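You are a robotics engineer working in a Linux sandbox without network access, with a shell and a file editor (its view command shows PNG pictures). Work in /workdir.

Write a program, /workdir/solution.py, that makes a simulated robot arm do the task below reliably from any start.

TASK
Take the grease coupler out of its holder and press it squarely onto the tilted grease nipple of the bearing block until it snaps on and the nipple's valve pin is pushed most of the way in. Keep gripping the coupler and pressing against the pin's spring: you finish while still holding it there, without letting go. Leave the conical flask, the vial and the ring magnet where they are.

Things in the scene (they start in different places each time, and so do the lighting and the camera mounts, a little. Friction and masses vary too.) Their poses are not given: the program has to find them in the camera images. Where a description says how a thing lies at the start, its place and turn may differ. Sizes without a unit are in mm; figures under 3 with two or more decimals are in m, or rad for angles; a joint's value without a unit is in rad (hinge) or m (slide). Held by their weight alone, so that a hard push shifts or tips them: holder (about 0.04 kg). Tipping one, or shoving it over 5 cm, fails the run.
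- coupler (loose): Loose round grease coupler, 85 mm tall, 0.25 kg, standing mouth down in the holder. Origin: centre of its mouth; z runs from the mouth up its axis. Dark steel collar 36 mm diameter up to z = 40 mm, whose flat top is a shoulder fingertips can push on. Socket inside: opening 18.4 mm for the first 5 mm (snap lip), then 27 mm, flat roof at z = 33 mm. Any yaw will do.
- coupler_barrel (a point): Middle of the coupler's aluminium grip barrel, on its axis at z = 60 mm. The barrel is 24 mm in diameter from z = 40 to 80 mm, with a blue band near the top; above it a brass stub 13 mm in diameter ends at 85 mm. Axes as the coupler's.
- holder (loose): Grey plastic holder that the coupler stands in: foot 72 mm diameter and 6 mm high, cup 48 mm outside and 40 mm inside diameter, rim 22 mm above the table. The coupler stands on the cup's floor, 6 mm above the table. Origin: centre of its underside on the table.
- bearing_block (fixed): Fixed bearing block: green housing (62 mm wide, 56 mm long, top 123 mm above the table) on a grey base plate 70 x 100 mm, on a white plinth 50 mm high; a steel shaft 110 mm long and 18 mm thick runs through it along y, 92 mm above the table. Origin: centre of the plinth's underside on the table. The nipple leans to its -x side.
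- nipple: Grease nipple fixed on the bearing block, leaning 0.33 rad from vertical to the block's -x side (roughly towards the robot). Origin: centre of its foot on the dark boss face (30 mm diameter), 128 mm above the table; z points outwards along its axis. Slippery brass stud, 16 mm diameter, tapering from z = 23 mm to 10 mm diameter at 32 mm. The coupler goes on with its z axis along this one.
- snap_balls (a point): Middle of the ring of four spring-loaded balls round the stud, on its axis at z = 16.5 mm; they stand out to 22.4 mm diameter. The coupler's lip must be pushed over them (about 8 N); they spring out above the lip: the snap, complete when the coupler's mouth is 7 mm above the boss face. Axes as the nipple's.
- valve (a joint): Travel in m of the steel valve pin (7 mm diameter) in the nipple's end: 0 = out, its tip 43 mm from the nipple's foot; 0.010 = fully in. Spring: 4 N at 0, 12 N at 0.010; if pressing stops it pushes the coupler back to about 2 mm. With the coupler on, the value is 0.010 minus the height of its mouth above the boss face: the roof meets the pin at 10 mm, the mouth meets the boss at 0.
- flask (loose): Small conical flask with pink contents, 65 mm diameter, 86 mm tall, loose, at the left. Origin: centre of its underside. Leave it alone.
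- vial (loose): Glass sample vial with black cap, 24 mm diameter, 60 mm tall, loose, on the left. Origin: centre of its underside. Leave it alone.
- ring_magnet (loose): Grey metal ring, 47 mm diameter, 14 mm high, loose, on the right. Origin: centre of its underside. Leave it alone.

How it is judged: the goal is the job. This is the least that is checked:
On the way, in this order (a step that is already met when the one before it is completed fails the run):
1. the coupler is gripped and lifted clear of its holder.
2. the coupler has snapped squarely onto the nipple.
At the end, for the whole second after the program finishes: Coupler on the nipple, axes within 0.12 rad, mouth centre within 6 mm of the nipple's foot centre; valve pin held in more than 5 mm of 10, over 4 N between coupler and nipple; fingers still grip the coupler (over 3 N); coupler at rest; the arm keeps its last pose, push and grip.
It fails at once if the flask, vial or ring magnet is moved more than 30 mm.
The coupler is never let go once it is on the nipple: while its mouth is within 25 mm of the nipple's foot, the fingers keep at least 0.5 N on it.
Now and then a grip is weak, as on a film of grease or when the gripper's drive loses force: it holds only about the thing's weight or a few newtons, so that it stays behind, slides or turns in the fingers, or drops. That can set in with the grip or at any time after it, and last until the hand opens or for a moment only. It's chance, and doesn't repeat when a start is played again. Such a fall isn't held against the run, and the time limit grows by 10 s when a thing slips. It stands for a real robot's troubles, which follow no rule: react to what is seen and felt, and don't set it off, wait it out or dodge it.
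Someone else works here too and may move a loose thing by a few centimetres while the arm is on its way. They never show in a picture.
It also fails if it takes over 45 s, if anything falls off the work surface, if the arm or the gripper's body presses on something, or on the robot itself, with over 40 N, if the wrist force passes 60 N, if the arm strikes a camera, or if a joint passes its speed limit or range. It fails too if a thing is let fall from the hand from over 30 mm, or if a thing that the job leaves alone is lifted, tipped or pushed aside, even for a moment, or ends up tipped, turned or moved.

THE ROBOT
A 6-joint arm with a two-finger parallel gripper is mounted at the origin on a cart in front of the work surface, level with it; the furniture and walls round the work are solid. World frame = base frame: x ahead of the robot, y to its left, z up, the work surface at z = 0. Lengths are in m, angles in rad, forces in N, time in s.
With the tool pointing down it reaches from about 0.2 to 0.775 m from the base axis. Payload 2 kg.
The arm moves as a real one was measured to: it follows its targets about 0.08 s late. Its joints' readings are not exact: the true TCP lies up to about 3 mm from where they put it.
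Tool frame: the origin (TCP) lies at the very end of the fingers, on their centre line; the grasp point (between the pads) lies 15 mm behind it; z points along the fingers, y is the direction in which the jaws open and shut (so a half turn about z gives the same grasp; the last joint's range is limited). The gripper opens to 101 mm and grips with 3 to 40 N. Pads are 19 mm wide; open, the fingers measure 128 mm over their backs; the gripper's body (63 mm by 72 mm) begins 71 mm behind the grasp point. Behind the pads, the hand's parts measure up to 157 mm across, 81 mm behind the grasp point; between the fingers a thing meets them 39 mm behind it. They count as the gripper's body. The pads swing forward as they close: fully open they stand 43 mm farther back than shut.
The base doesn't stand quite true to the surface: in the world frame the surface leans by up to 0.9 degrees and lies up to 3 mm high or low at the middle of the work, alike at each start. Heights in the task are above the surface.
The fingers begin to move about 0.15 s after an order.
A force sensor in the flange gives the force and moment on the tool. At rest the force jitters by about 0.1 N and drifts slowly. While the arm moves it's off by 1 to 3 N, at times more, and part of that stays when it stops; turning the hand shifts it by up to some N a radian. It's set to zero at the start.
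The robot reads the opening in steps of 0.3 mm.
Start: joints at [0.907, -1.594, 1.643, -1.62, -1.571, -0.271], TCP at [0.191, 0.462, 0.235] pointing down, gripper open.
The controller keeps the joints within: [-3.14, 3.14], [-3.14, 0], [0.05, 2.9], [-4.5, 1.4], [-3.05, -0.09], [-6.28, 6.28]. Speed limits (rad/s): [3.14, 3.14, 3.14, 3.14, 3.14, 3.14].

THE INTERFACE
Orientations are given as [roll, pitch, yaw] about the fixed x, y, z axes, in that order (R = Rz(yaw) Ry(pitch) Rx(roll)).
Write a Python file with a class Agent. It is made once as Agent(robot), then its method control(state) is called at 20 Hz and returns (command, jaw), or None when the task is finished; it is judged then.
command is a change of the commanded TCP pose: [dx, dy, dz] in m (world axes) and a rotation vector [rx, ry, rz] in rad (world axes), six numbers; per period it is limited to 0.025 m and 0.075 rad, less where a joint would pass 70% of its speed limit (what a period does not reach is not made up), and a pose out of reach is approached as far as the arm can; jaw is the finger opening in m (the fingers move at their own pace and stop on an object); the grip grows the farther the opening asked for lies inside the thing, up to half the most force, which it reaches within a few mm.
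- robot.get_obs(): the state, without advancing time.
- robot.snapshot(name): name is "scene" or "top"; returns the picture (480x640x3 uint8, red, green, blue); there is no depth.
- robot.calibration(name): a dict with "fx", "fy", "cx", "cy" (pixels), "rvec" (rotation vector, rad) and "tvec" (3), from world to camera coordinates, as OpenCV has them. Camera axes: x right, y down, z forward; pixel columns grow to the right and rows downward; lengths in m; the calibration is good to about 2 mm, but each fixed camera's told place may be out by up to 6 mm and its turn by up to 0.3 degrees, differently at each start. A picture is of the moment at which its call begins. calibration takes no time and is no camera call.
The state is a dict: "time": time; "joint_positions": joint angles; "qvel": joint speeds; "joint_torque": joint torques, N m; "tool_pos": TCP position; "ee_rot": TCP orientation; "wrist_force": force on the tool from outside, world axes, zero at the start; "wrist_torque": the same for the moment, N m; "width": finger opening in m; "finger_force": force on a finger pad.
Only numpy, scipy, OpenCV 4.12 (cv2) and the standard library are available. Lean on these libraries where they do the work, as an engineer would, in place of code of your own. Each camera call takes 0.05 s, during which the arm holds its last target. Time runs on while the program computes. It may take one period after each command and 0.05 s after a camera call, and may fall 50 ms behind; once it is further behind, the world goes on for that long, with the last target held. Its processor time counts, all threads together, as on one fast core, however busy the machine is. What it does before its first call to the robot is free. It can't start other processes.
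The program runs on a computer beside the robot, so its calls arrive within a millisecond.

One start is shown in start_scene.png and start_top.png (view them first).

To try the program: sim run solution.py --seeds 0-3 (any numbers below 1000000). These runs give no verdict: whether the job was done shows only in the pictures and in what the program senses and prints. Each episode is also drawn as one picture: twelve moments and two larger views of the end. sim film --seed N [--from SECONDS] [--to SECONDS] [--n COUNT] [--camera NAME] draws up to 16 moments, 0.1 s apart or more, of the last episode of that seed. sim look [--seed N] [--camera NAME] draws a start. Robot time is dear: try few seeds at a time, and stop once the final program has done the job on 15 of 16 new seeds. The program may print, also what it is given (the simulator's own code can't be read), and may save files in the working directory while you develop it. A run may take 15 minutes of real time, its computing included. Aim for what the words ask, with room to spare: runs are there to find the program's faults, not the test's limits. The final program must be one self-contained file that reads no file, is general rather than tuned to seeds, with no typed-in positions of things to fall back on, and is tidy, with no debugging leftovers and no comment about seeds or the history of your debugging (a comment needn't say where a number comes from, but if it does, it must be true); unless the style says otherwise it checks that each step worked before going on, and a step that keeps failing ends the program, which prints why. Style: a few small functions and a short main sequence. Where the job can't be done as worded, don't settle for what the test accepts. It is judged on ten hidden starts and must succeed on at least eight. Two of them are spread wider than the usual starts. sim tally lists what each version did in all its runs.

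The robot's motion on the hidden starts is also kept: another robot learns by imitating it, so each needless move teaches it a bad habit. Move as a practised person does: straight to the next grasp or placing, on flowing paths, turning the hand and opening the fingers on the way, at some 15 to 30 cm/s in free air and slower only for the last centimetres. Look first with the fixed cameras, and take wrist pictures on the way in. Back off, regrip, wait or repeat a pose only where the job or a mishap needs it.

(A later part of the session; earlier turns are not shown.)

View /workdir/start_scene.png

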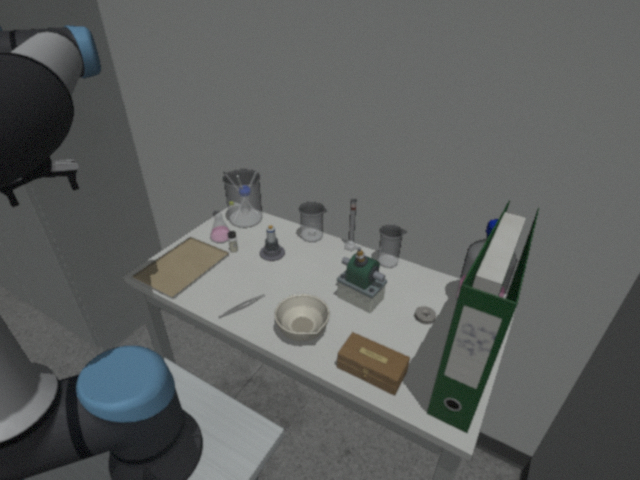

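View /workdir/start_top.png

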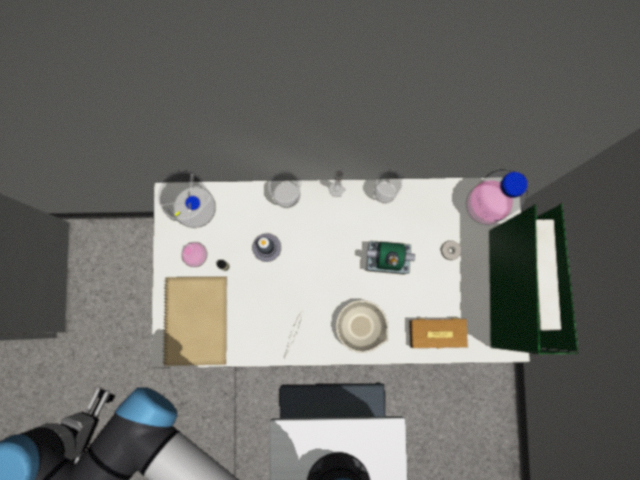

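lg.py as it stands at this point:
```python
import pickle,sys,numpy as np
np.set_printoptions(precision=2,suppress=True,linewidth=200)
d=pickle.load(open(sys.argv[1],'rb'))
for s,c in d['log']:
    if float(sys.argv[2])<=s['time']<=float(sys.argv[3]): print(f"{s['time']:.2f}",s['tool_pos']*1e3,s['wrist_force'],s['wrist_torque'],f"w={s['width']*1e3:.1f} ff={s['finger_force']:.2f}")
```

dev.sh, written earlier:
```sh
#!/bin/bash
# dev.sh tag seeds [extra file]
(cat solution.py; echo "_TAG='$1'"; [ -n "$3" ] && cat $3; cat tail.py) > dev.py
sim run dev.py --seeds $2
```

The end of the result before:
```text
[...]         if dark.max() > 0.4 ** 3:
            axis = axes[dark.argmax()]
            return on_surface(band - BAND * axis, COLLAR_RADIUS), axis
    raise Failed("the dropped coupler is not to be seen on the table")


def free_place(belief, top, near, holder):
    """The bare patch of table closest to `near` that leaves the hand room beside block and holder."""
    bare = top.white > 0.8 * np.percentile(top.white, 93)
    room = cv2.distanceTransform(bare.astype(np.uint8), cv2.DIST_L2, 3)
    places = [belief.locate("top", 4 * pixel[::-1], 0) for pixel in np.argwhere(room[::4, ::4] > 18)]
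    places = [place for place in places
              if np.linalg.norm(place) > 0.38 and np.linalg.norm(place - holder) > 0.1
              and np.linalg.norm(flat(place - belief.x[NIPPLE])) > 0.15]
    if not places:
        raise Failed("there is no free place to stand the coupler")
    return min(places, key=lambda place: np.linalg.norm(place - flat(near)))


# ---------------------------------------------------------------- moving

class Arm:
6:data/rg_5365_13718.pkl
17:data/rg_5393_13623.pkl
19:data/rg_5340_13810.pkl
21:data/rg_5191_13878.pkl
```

```bash
cd /workdir; for s in 104 105 106 107 116 117 118 119; do p=$(sim look --seed $s --camera top | awk '{print $2}'); python3 -c "
import cv2,pickle,glob,numpy as np
im=cv2.imread('$p')[...,::-1].astype(float)
print($s,min((round(np.abs(pickle.load(open(f,'rb'))['pics'][0][2]-im).mean(),1),f) for f in glob.glob('data/rg_*')))"; done
```

```text
104 (np.float64(0.0), 'data/rg_5129_13575.pkl')
105 (np.float64(0.0), 'data/rg_5220_13848.pkl')
106 (np.float64(0.0), 'data/rg_5403_13526.pkl')
107 (np.float64(0.0), 'data/rg_5365_13718.pkl')
116 (np.float64(0.0), 'data/rg_5393_13623.pkl')
117 (np.float64(0.0), 'data/rg_5211_14040.pkl')
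118 (np.float64(0.0), 'data/rg_5354_13941.pkl')
119 (np.float64(0.0), 'data/rg_5340_13810.pkl')
```

```bash
cd /workdir; ./dev.sh x 103,107,116,119 probe.py
```

```text
seed 103: ran (11.35 s)
  peaks (forces smoothed over 0.04 s; joint_speed as a share of its limit): {'wrist_N': 21.65, 'joint_speed': 0.2}
  printed:
    t 9.65 seat err [ 1.89  0.38 -0.19] held [  0.31  -0.15 -43.42] stand [504.57  82.2    4.75] grip 25.1
    Coupler on, 0.9 mm off the boss: pushed with 11.7 N, gripped with 22.1 N
    data/rx_5454.pkl
seed 107: ran (12.2 s)
  peaks (forces smoothed over 0.04 s; joint_speed as a share of its limit): {'wrist_N': 22.26, 'joint_speed': 0.23}
  printed:
    t 10.50 seat err [-0.23 -0.34 -0.88] held [ -0.52   0.86 -44.35] stand [ 587.98 -273.65    9.65] grip 24.3
    Coupler on, 0.6 mm off the boss: pushed with 11.3 N, gripped with 21.2 N
    data/rx_5365.pkl
seed 116: ran (11.0 s)
  peaks (forces smoothed over 0.04 s; joint_speed as a share of its limit): {'wrist_N': 18.8, 'joint_speed': 0.21}
  printed:
    t 9.30 seat err [ 2.23 -0.51 -4.69] held [  0.68   0.15 -44.38] stand [527.7  -16.88   5.96] grip 21.5
    Coupler on, 0.8 mm off the boss: pushed with 10.8 N, gripped with 20.5 N
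    data/rx_5393.pkl
seed 119: ran (12.15 s)
  peaks (forces smoothed over 0.04 s; joint_speed as a share of its limit): {'wrist_N': 23.24, 'joint_speed': 0.25}
  printed:
    t 10.45 seat err [ 0.28  0.06 -1.26] held [  1.58   0.43 -44.85] stand [ 495.16 -252.49    9.37] grip 23.7
    Coupler on, 0.7 mm off the boss: pushed with 11.4 N, gripped with 20.6 N
    data/rx_5340.pkl
seed 103 drawn, picture: /workdir/pics/film_78_103.png
seed 107 drawn, picture: /workdir/pics/film_78_107.png
seed 116 drawn, picture: /workdir/pics/film_78_116.png
seed 119 drawn, picture: /workdir/pics/film_78_119.png
4 run
```

```bash
cd /workdir; python3 lg.py data/rx_5393.pkl 7.4 10 | awk 'NR%2==0'; python3 -c "
import pickle,cv2,numpy as np,solution as S
from scipy.spatial.transform import Rotation as Rot
L=[]
for f in ('5393','5454','5365','5340'):
    d=pickle.load(open(f'data/rx_{f}.pkl','rb'));print(d['x'][:15].round(4),d['axis'])
    class M:
        def calibration(s,n):return d['cal'][n]
    b=S.Belief(M());b.x=d['x'];r=[]
    for n,o,im in d['pics'][-4:-3]+d['pics'][-2:]:
        P=b.x[12:15]+np.outer([0,.025,.084],d['axis']);g=b.project(n,P);u,v=g[1].astype(int)
        c=cv2.resize((255*(im[v-35:v+25,u-30:u+30]/255)**.7).astype(np.uint8),None,fx=6,fy=6,interpolation=cv2.INTER_CUBIC)
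        for q in g: cv2.circle(c,tuple(((q-[u-30,v-35]+.5)*6).astype(int).tolist()),2,(255,0,0),-1)
        r.append(c)
    L.append(np.vstack(r))
cv2.imwrite('x.png',np.hstack(L)[...,::-1])"
```

View /workdir/x.png

```text
7.45 [546.93 219.34 195.18] [-0.56 -2.02 -0.83] [-0.24  0.75 -0.01] w=23.3 ff=19.40
7.55 [547.61 219.56 193.12] [-0.65 -1.63 -0.94] [-0.23  0.75  0.01] w=23.3 ff=19.40
7.65 [548.28 219.78 191.04] [-0.58 -1.36 -0.56] [-0.25  0.75  0.  ] w=23.3 ff=19.40
7.75 [549.06 220.06 189.25] [-0.27 -0.42 -0.12] [0.06 0.49 0.07] w=23.3 ff=19.50
7.85 [549.69 220.39 187.53] [-5.19 -2.04 10.44] [-0.07  1.23  0.12] w=23.3 ff=20.65
7.95 [550.32 220.86 186.08] [-1.14 -0.3   3.65] [0.5  0.3  0.19] w=23.3 ff=19.91
8.05 [551.24 221.57 184.94] [-2.83  0.02  9.28] [0.79 0.32 0.27] w=23.3 ff=20.54
8.15 [552.11 222.25 183.99] [-3.33 -1.4   9.65] [0.09 0.69 0.09] w=23.3 ff=20.52
8.25 [552.44 222.69 182.72] [-1.83 -1.92  5.73] [-0.13  0.54  0.01] w=23.3 ff=20.10
8.35 [552.81 222.9  181.12] [-0.27 -1.92  2.13] [-0.23  0.39 -0.03] w=23.3 ff=19.74
8.45 [553.48 223.1  179.41] [-0.42 -1.45  1.47] [-0.23  0.57 -0.02] w=23.3 ff=19.73
8.55 [554.13 223.29 177.44] [ 0.04 -1.69 -1.63] [-0.28  0.6  -0.01] w=23.3 ff=19.42
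8.65 [554.75 223.47 175.27] [-0.31 -1.09 -1.19] [-0.27  0.75 -0.  ] w=23.3 ff=19.43
8.75 [555.56 223.65 173.4 ] [-3.28 -2.56  4.68] [-0.37  1.12  0.01] w=23.3 ff=19.98
8.85 [556.27 223.88 171.89] [-3.34 -2.64  5.62] [-0.27  1.04  0.02] w=23.3 ff=20.12
8.95 [556.64 224.01 170.54] [-3.27 -2.99  7.08] [-0.28  0.95  0.01] w=23.3 ff=20.20
9.05 [557.   224.13 169.31] [-3.73 -2.48  8.23] [-0.28  0.86  0.01] w=23.3 ff=20.28
9.15 [557.35 224.25 168.17] [-3.63 -2.59  8.79] [-0.25  0.88  0.  ] w=23.3 ff=20.37
9.25 [557.68 224.36 167.11] [-4.19 -2.81  9.08] [-0.27  0.86  0.01] w=23.3 ff=20.45
9.35 [558.06 224.46 166.73] [-9.05 -4.42 17.55] [-0.42  1.71  0.06] w=23.3 ff=21.60
9.45 [557.72 224.33 167.36] [-2.87 -2.85  9.56] [-0.24  0.56 -0.02] w=23.3 ff=20.54
9.55 [557.7  224.31 167.48] [-2.45 -2.72  9.48] [-0.22  0.37 -0.03] w=23.3 ff=20.53
[ 1.300e-03 -3.000e-03  7.000e-04 -7.000e-04 -1.500e-03  9.000e-04
  2.200e-03 -4.000e-04  0.000e+00 -8.000e-04 -1.700e-03 -5.000e-04
  5.708e-01  2.275e-01  1.244e-01] [-0.30716357 -0.10322027  0.94604234]
[ 4.000e-04 -4.800e-03  1.800e-03 -2.000e-04 -4.400e-03 -4.000e-04
  2.200e-03  3.600e-03  1.300e-03 -2.300e-03  6.000e-04  2.000e-04
  5.162e-01 -2.709e-01  1.309e-01] [-0.31115897 -0.09046535  0.94604234]
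[-6.000e-04  1.100e-03 -2.000e-04  8.000e-04  1.200e-03  6.000e-04
 -1.000e-03  9.000e-04  8.000e-04 -4.000e-04  3.000e-04 -6.000e-04
  4.821e-01  4.500e-03  1.270e-01] [-0.31836681 -0.06038593  0.94604234]
[-5.000e-04 -2.100e-03  1.100e-03  3.000e-04 -2.300e-03  8.000e-04
  3.400e-03  2.300e-03 -1.100e-03 -1.100e-03  1.000e-04  1.300e-03
  5.124e-01  9.380e-02  1.265e-01] [-0.3089442   0.09776179  0.94604234]
```

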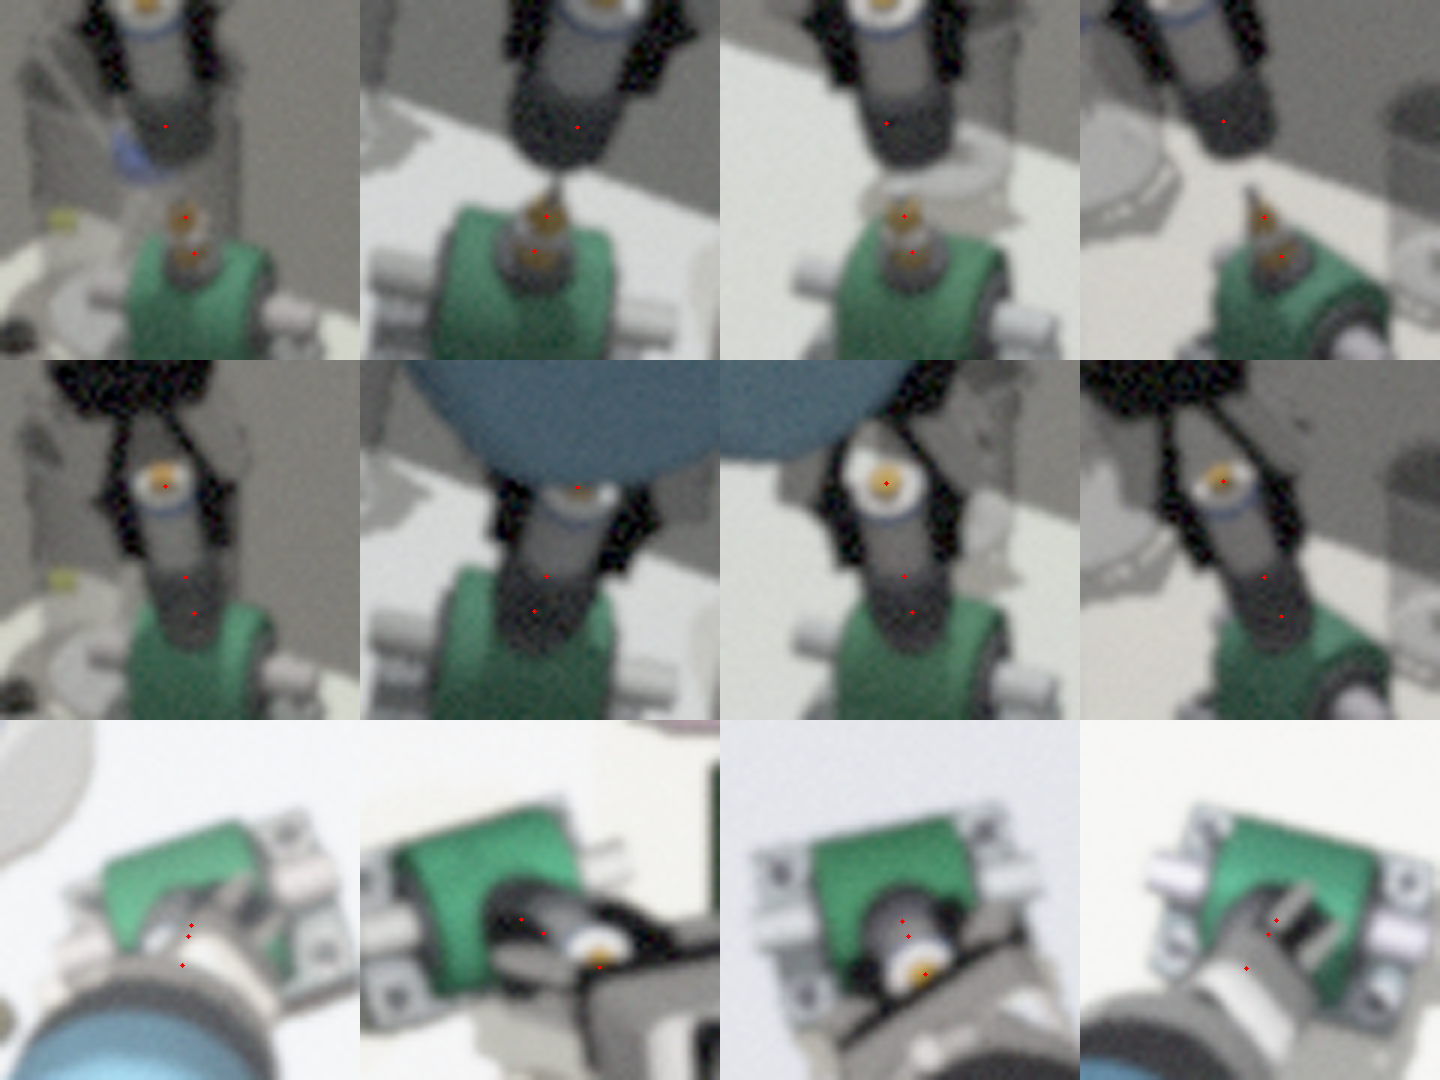

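```bash
cd /workdir; sim run solution.py --seeds 300-307 | grep -v drawn
```

```text
seed 300: ran (11.0 s)
  peaks (forces smoothed over 0.04 s; joint_speed as a share of its limit): {'wrist_N': 21.52, 'joint_speed': 0.21}
  printed:
    Coupler on, 0.8 mm off the boss: pushed with 11.4 N, gripped with 21.8 N
seed 301: ran (10.85 s)
  peaks (forces smoothed over 0.04 s; joint_speed as a share of its limit): {'wrist_N': 21.16, 'joint_speed': 0.21}
  printed:
    Coupler on, 0.8 mm off the boss: pushed with 10.9 N, gripped with 22.1 N
seed 302: ran (11.3 s)
  peaks (forces smoothed over 0.04 s; joint_speed as a share of its limit): {'wrist_N': 22.94, 'joint_speed': 0.18}
  printed:
    Coupler on, 0.8 mm off the boss: pushed with 10.6 N, gripped with 21.2 N
seed 303: ran (10.65 s)
  peaks (forces smoothed over 0.04 s; joint_speed as a share of its limit): {'wrist_N': 16.91, 'joint_speed': 0.18}
  printed:
    Coupler on, 0.7 mm off the boss: pushed with 10.4 N, gripped with 21.6 N
seed 304: ran (10.65 s)
  peaks (forces smoothed over 0.04 s; joint_speed as a share of its limit): {'wrist_N': 20.17, 'joint_speed': 0.21}
  printed:
    Coupler on, 0.6 mm off the boss: pushed with 11.1 N, gripped with 21.4 N
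seed 305: ran (15.15 s)
  peaks (forces smoothed over 0.04 s; joint_speed as a share of its limit): {'wrist_N': 18.29, 'joint_speed': 0.2}
  printed:
    Mishap: the coupler slid in the fingers
    Coupler on, 0.6 mm off the boss: pushed with 11.3 N, gripped with 21.1 N
seed 306: ran (11.2 s)
  peaks (forces smoothed over 0.04 s; joint_speed as a share of its limit): {'wrist_N': 20.11, 'joint_speed': 0.2}
  printed:
    Coupler on, 0.8 mm off the boss: pushed with 11.2 N, gripped with 21.5 N
seed 307: ran (12.55 s)
  peaks (forces smoothed over 0.04 s; joint_speed as a share of its limit): {'wrist_N': 19.16, 'joint_speed': 0.23}
  printed:
    Coupler on, 0.6 mm off the boss: pushed with 11.5 N, gripped with 19.5 N
8 run
```

```bash
cd /workdir; sim film --seed 305 --from 3.5 --to 9.5 --n 16; sim run solution.py --seeds 308-315 | grep -v drawn; ls -t pics | head -20
```

```text
picture: /workdir/pics/part_4_305.png
seed 308: ran (10.9 s)
  peaks (forces smoothed over 0.04 s; joint_speed as a share of its limit): {'wrist_N': 24.47, 'joint_speed': 0.2}
  printed:
    Coupler on, 0.8 mm off the boss: pushed with 11.3 N, gripped with 21.3 N
seed 309: ran (12.65 s)
  peaks (forces smoothed over 0.04 s; joint_speed as a share of its limit): {'wrist_N': 26.47, 'joint_speed': 0.21}
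  printed:
    Coupler on, 0.6 mm off the boss: pushed with 11.4 N, gripped with 21.5 N
seed 310: ran (12.35 s)
  peaks (forces smoothed over 0.04 s; joint_speed as a share of its limit): {'wrist_N': 19.11, 'joint_speed': 0.22}
  printed:
    Coupler on, 0.8 mm off the boss: pushed with 11.3 N, gripped with 21.3 N
seed 311: ran (11.05 s)
  peaks (forces smoothed over 0.04 s; joint_speed as a share of its limit): {'wrist_N': 21.41, 'joint_speed': 0.21}
  printed:
    Coupler on, 0.7 mm off the boss: pushed with 11.3 N, gripped with 21.1 N
seed 312: ran (11.5 s)
  peaks (forces smoothed over 0.04 s; joint_speed as a share of its limit): {'wrist_N': 18.72, 'joint_speed': 0.24}
  printed:
    Coupler on, 0.7 mm off the boss: pushed with 11.5 N, gripped with 21.9 N
seed 313: ran (11.9 s)
  peaks (forces smoothed over 0.04 s; joint_speed as a share of its limit): {'wrist_N': 19.36, 'joint_speed': 0.21}
  printed:
    Coupler on, 0.7 mm off the boss: pushed with 10.9 N, gripped with 21.4 N
seed 314: ran (11.2 s)
  peaks (forces smoothed over 0.04 s; joint_speed as a share of its limit): {'wrist_N': 26.66, 'joint_speed': 0.25}
  printed:
    Coupler on, 0.8 mm off the boss: pushed with 11.3 N, gripped with 20.9 N
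seed 315: ran (12.05 s)
  peaks (forces smoothed over 0.04 s; joint_speed as a share of its limit): {'wrist_N': 21.71, 'joint_speed': 0.24}
  printed:
    Coupler on, 0.6 mm off the boss: pushed with 10.3 N, gripped with 21.0 N
8 run
film_94_315.png
film_94_314.png
film_94_313.png
film_94_312.png
film_94_311.png
film_94_310.png
film_94_309.png
film_94_308.png
part_4_305.png
film_86_307.png
film_86_306.png
film_86_305.png
film_86_304.png
film_86_303.png
film_86_302.png
film_86_301.png
film_86_300.png
film_78_119.png
film_78_116.png
film_78_107.png
```

```bash
cd /workdir; python3 -c "
import cv2,numpy as np
L=[]
for s in range(300,316):
    im=cv2.imread(f'pics/film_{86 if s<308 else 94}_{s}.png')[675+150:675+380,600+170:600+510];im=cv2.resize(im,None,fx=1.4,fy=1.4,interpolation=cv2.INTER_CUBIC);cv2.putText(im,str(s),(4,16),0,.6,(0,0,255),2);L.append(im)
cv2.imwrite('x.png',np.vstack([np.hstack(L[i:i+4]) for i in range(0,16,4)]))"; sim tally | tail -8
```

View /workdir/x.png

View /workdir/pics/part_4_305.png

```text
version 14, dev.py: 3 runs, on seeds 20-22; peak wrist force 68 N, highest fall 37 mm, largest shift of a thing to be left alone 48 mm
version 15, dev.py: 3 runs, on seeds 20-22; peak wrist force 57 N, highest fall 38 mm, largest shift of a thing to be left alone 67 mm
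version 16, dev.py: 3 runs, on seeds 20,22-23; peak wrist force 19 N, highest fall 36 mm, largest shift of a thing to be left alone 48 mm
version 17, dev.py: 3 runs, on seeds 20,22-23; peak wrist force 44 N, highest fall 36 mm, largest shift of a thing to be left alone 48 mm
version 18, dev.py: 2 runs, on seeds 23-24; peak wrist force 24 N, highest fall 43 mm, largest shift of a thing to be left alone 14 mm
version 19, dev.py: 1 runs, on seeds 103; peak wrist force 15 N, highest fall 1 mm, largest shift of a thing to be left alone 0 mm
version 20, dev.py: 4 runs, on seeds 103,107,116,119; peak wrist force 23 N, highest fall 0 mm, largest shift of a thing to be left alone 0 mm
version 21, solution.py as it stands: 16 runs, on seeds 300-315; peak wrist force 27 N, highest fall 0 mm, largest shift of a thing to be left alone 4 mm
```

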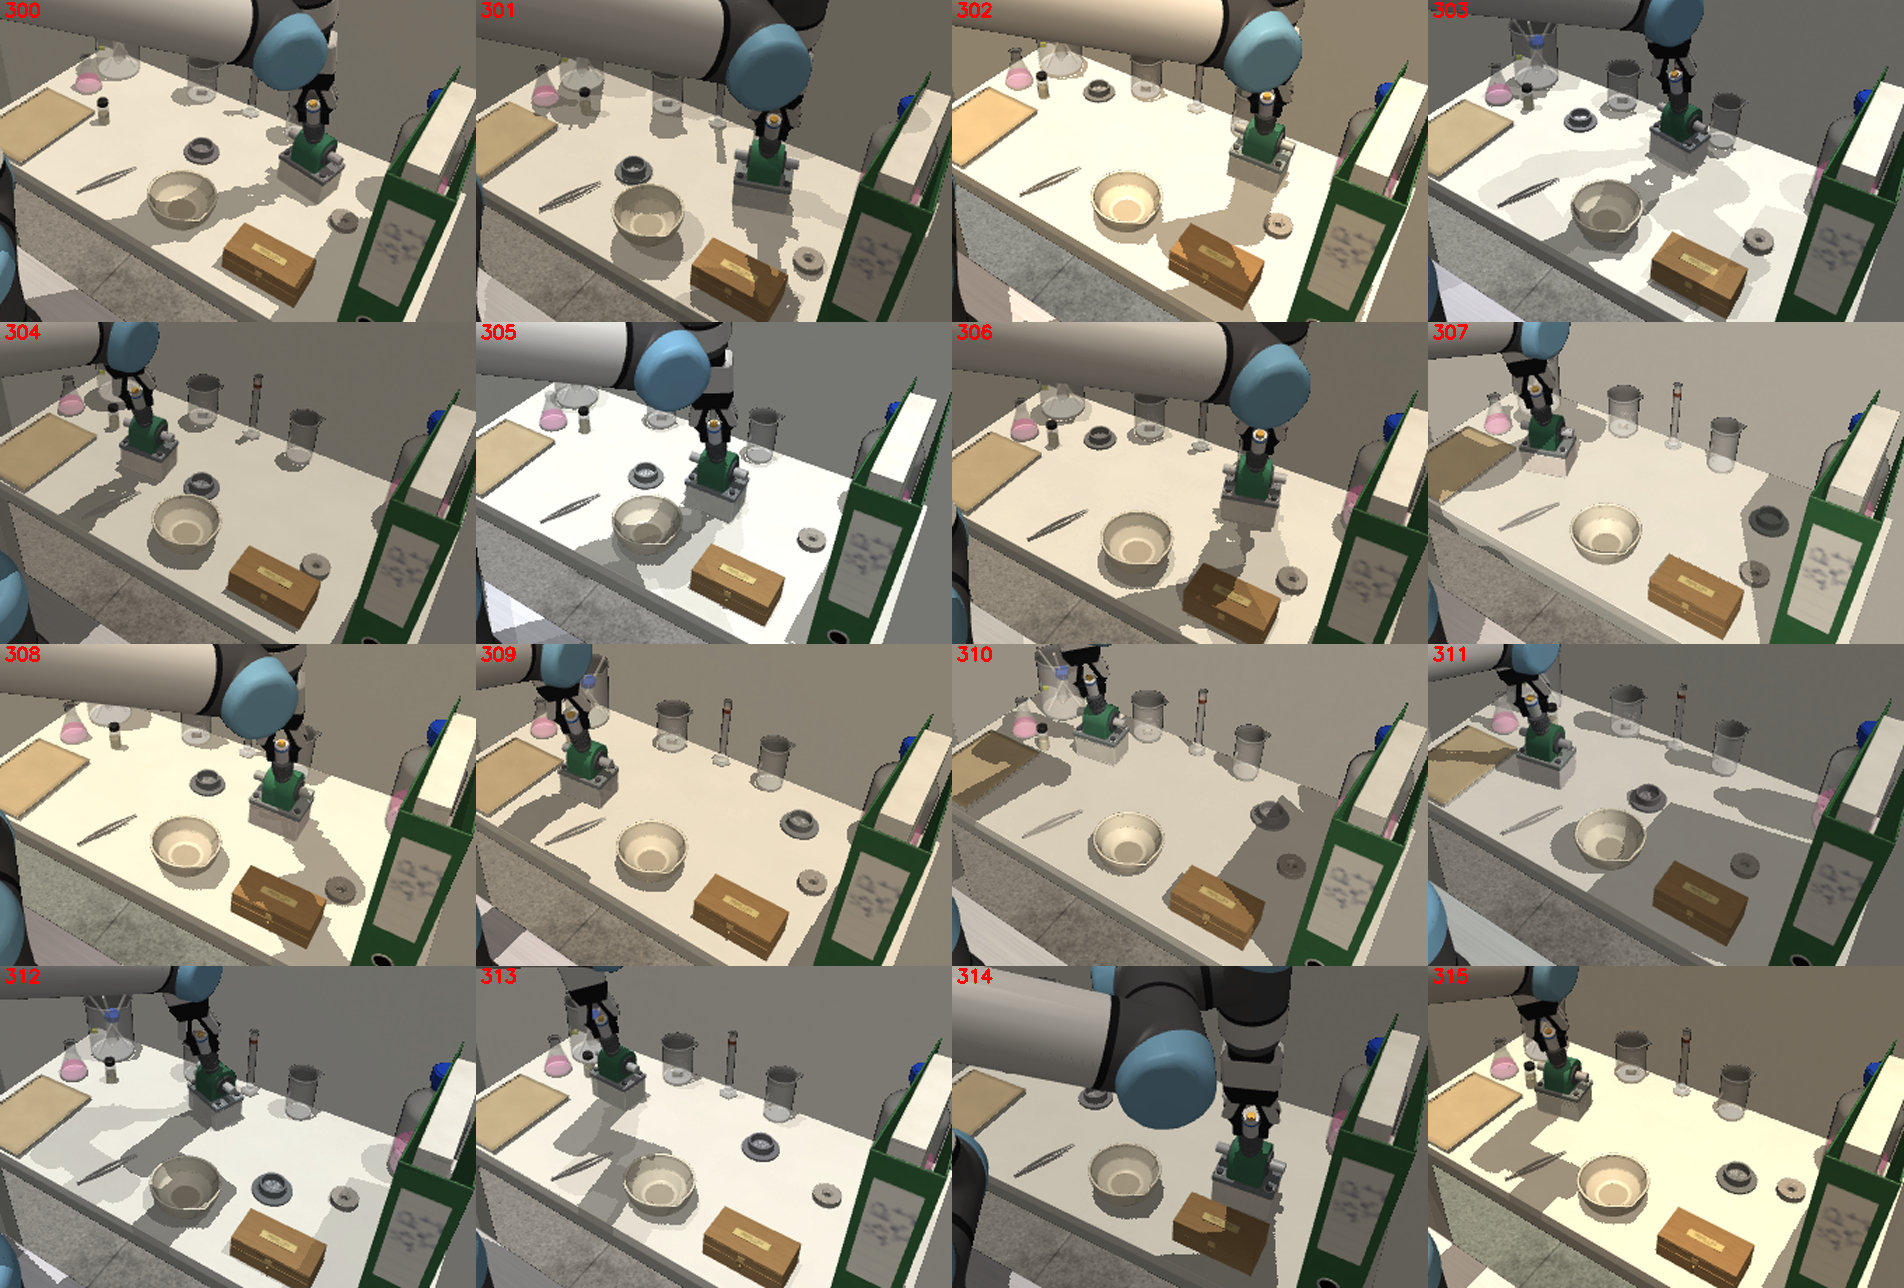

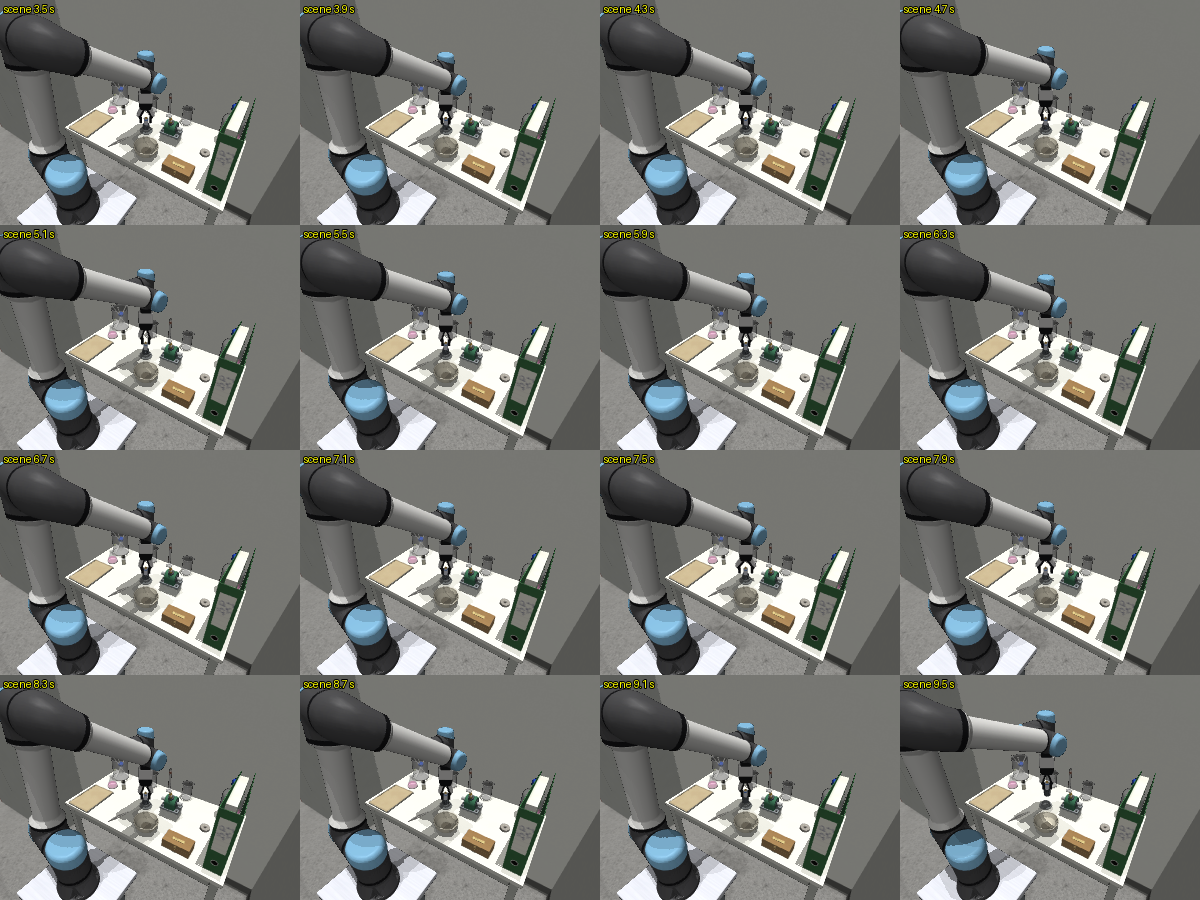

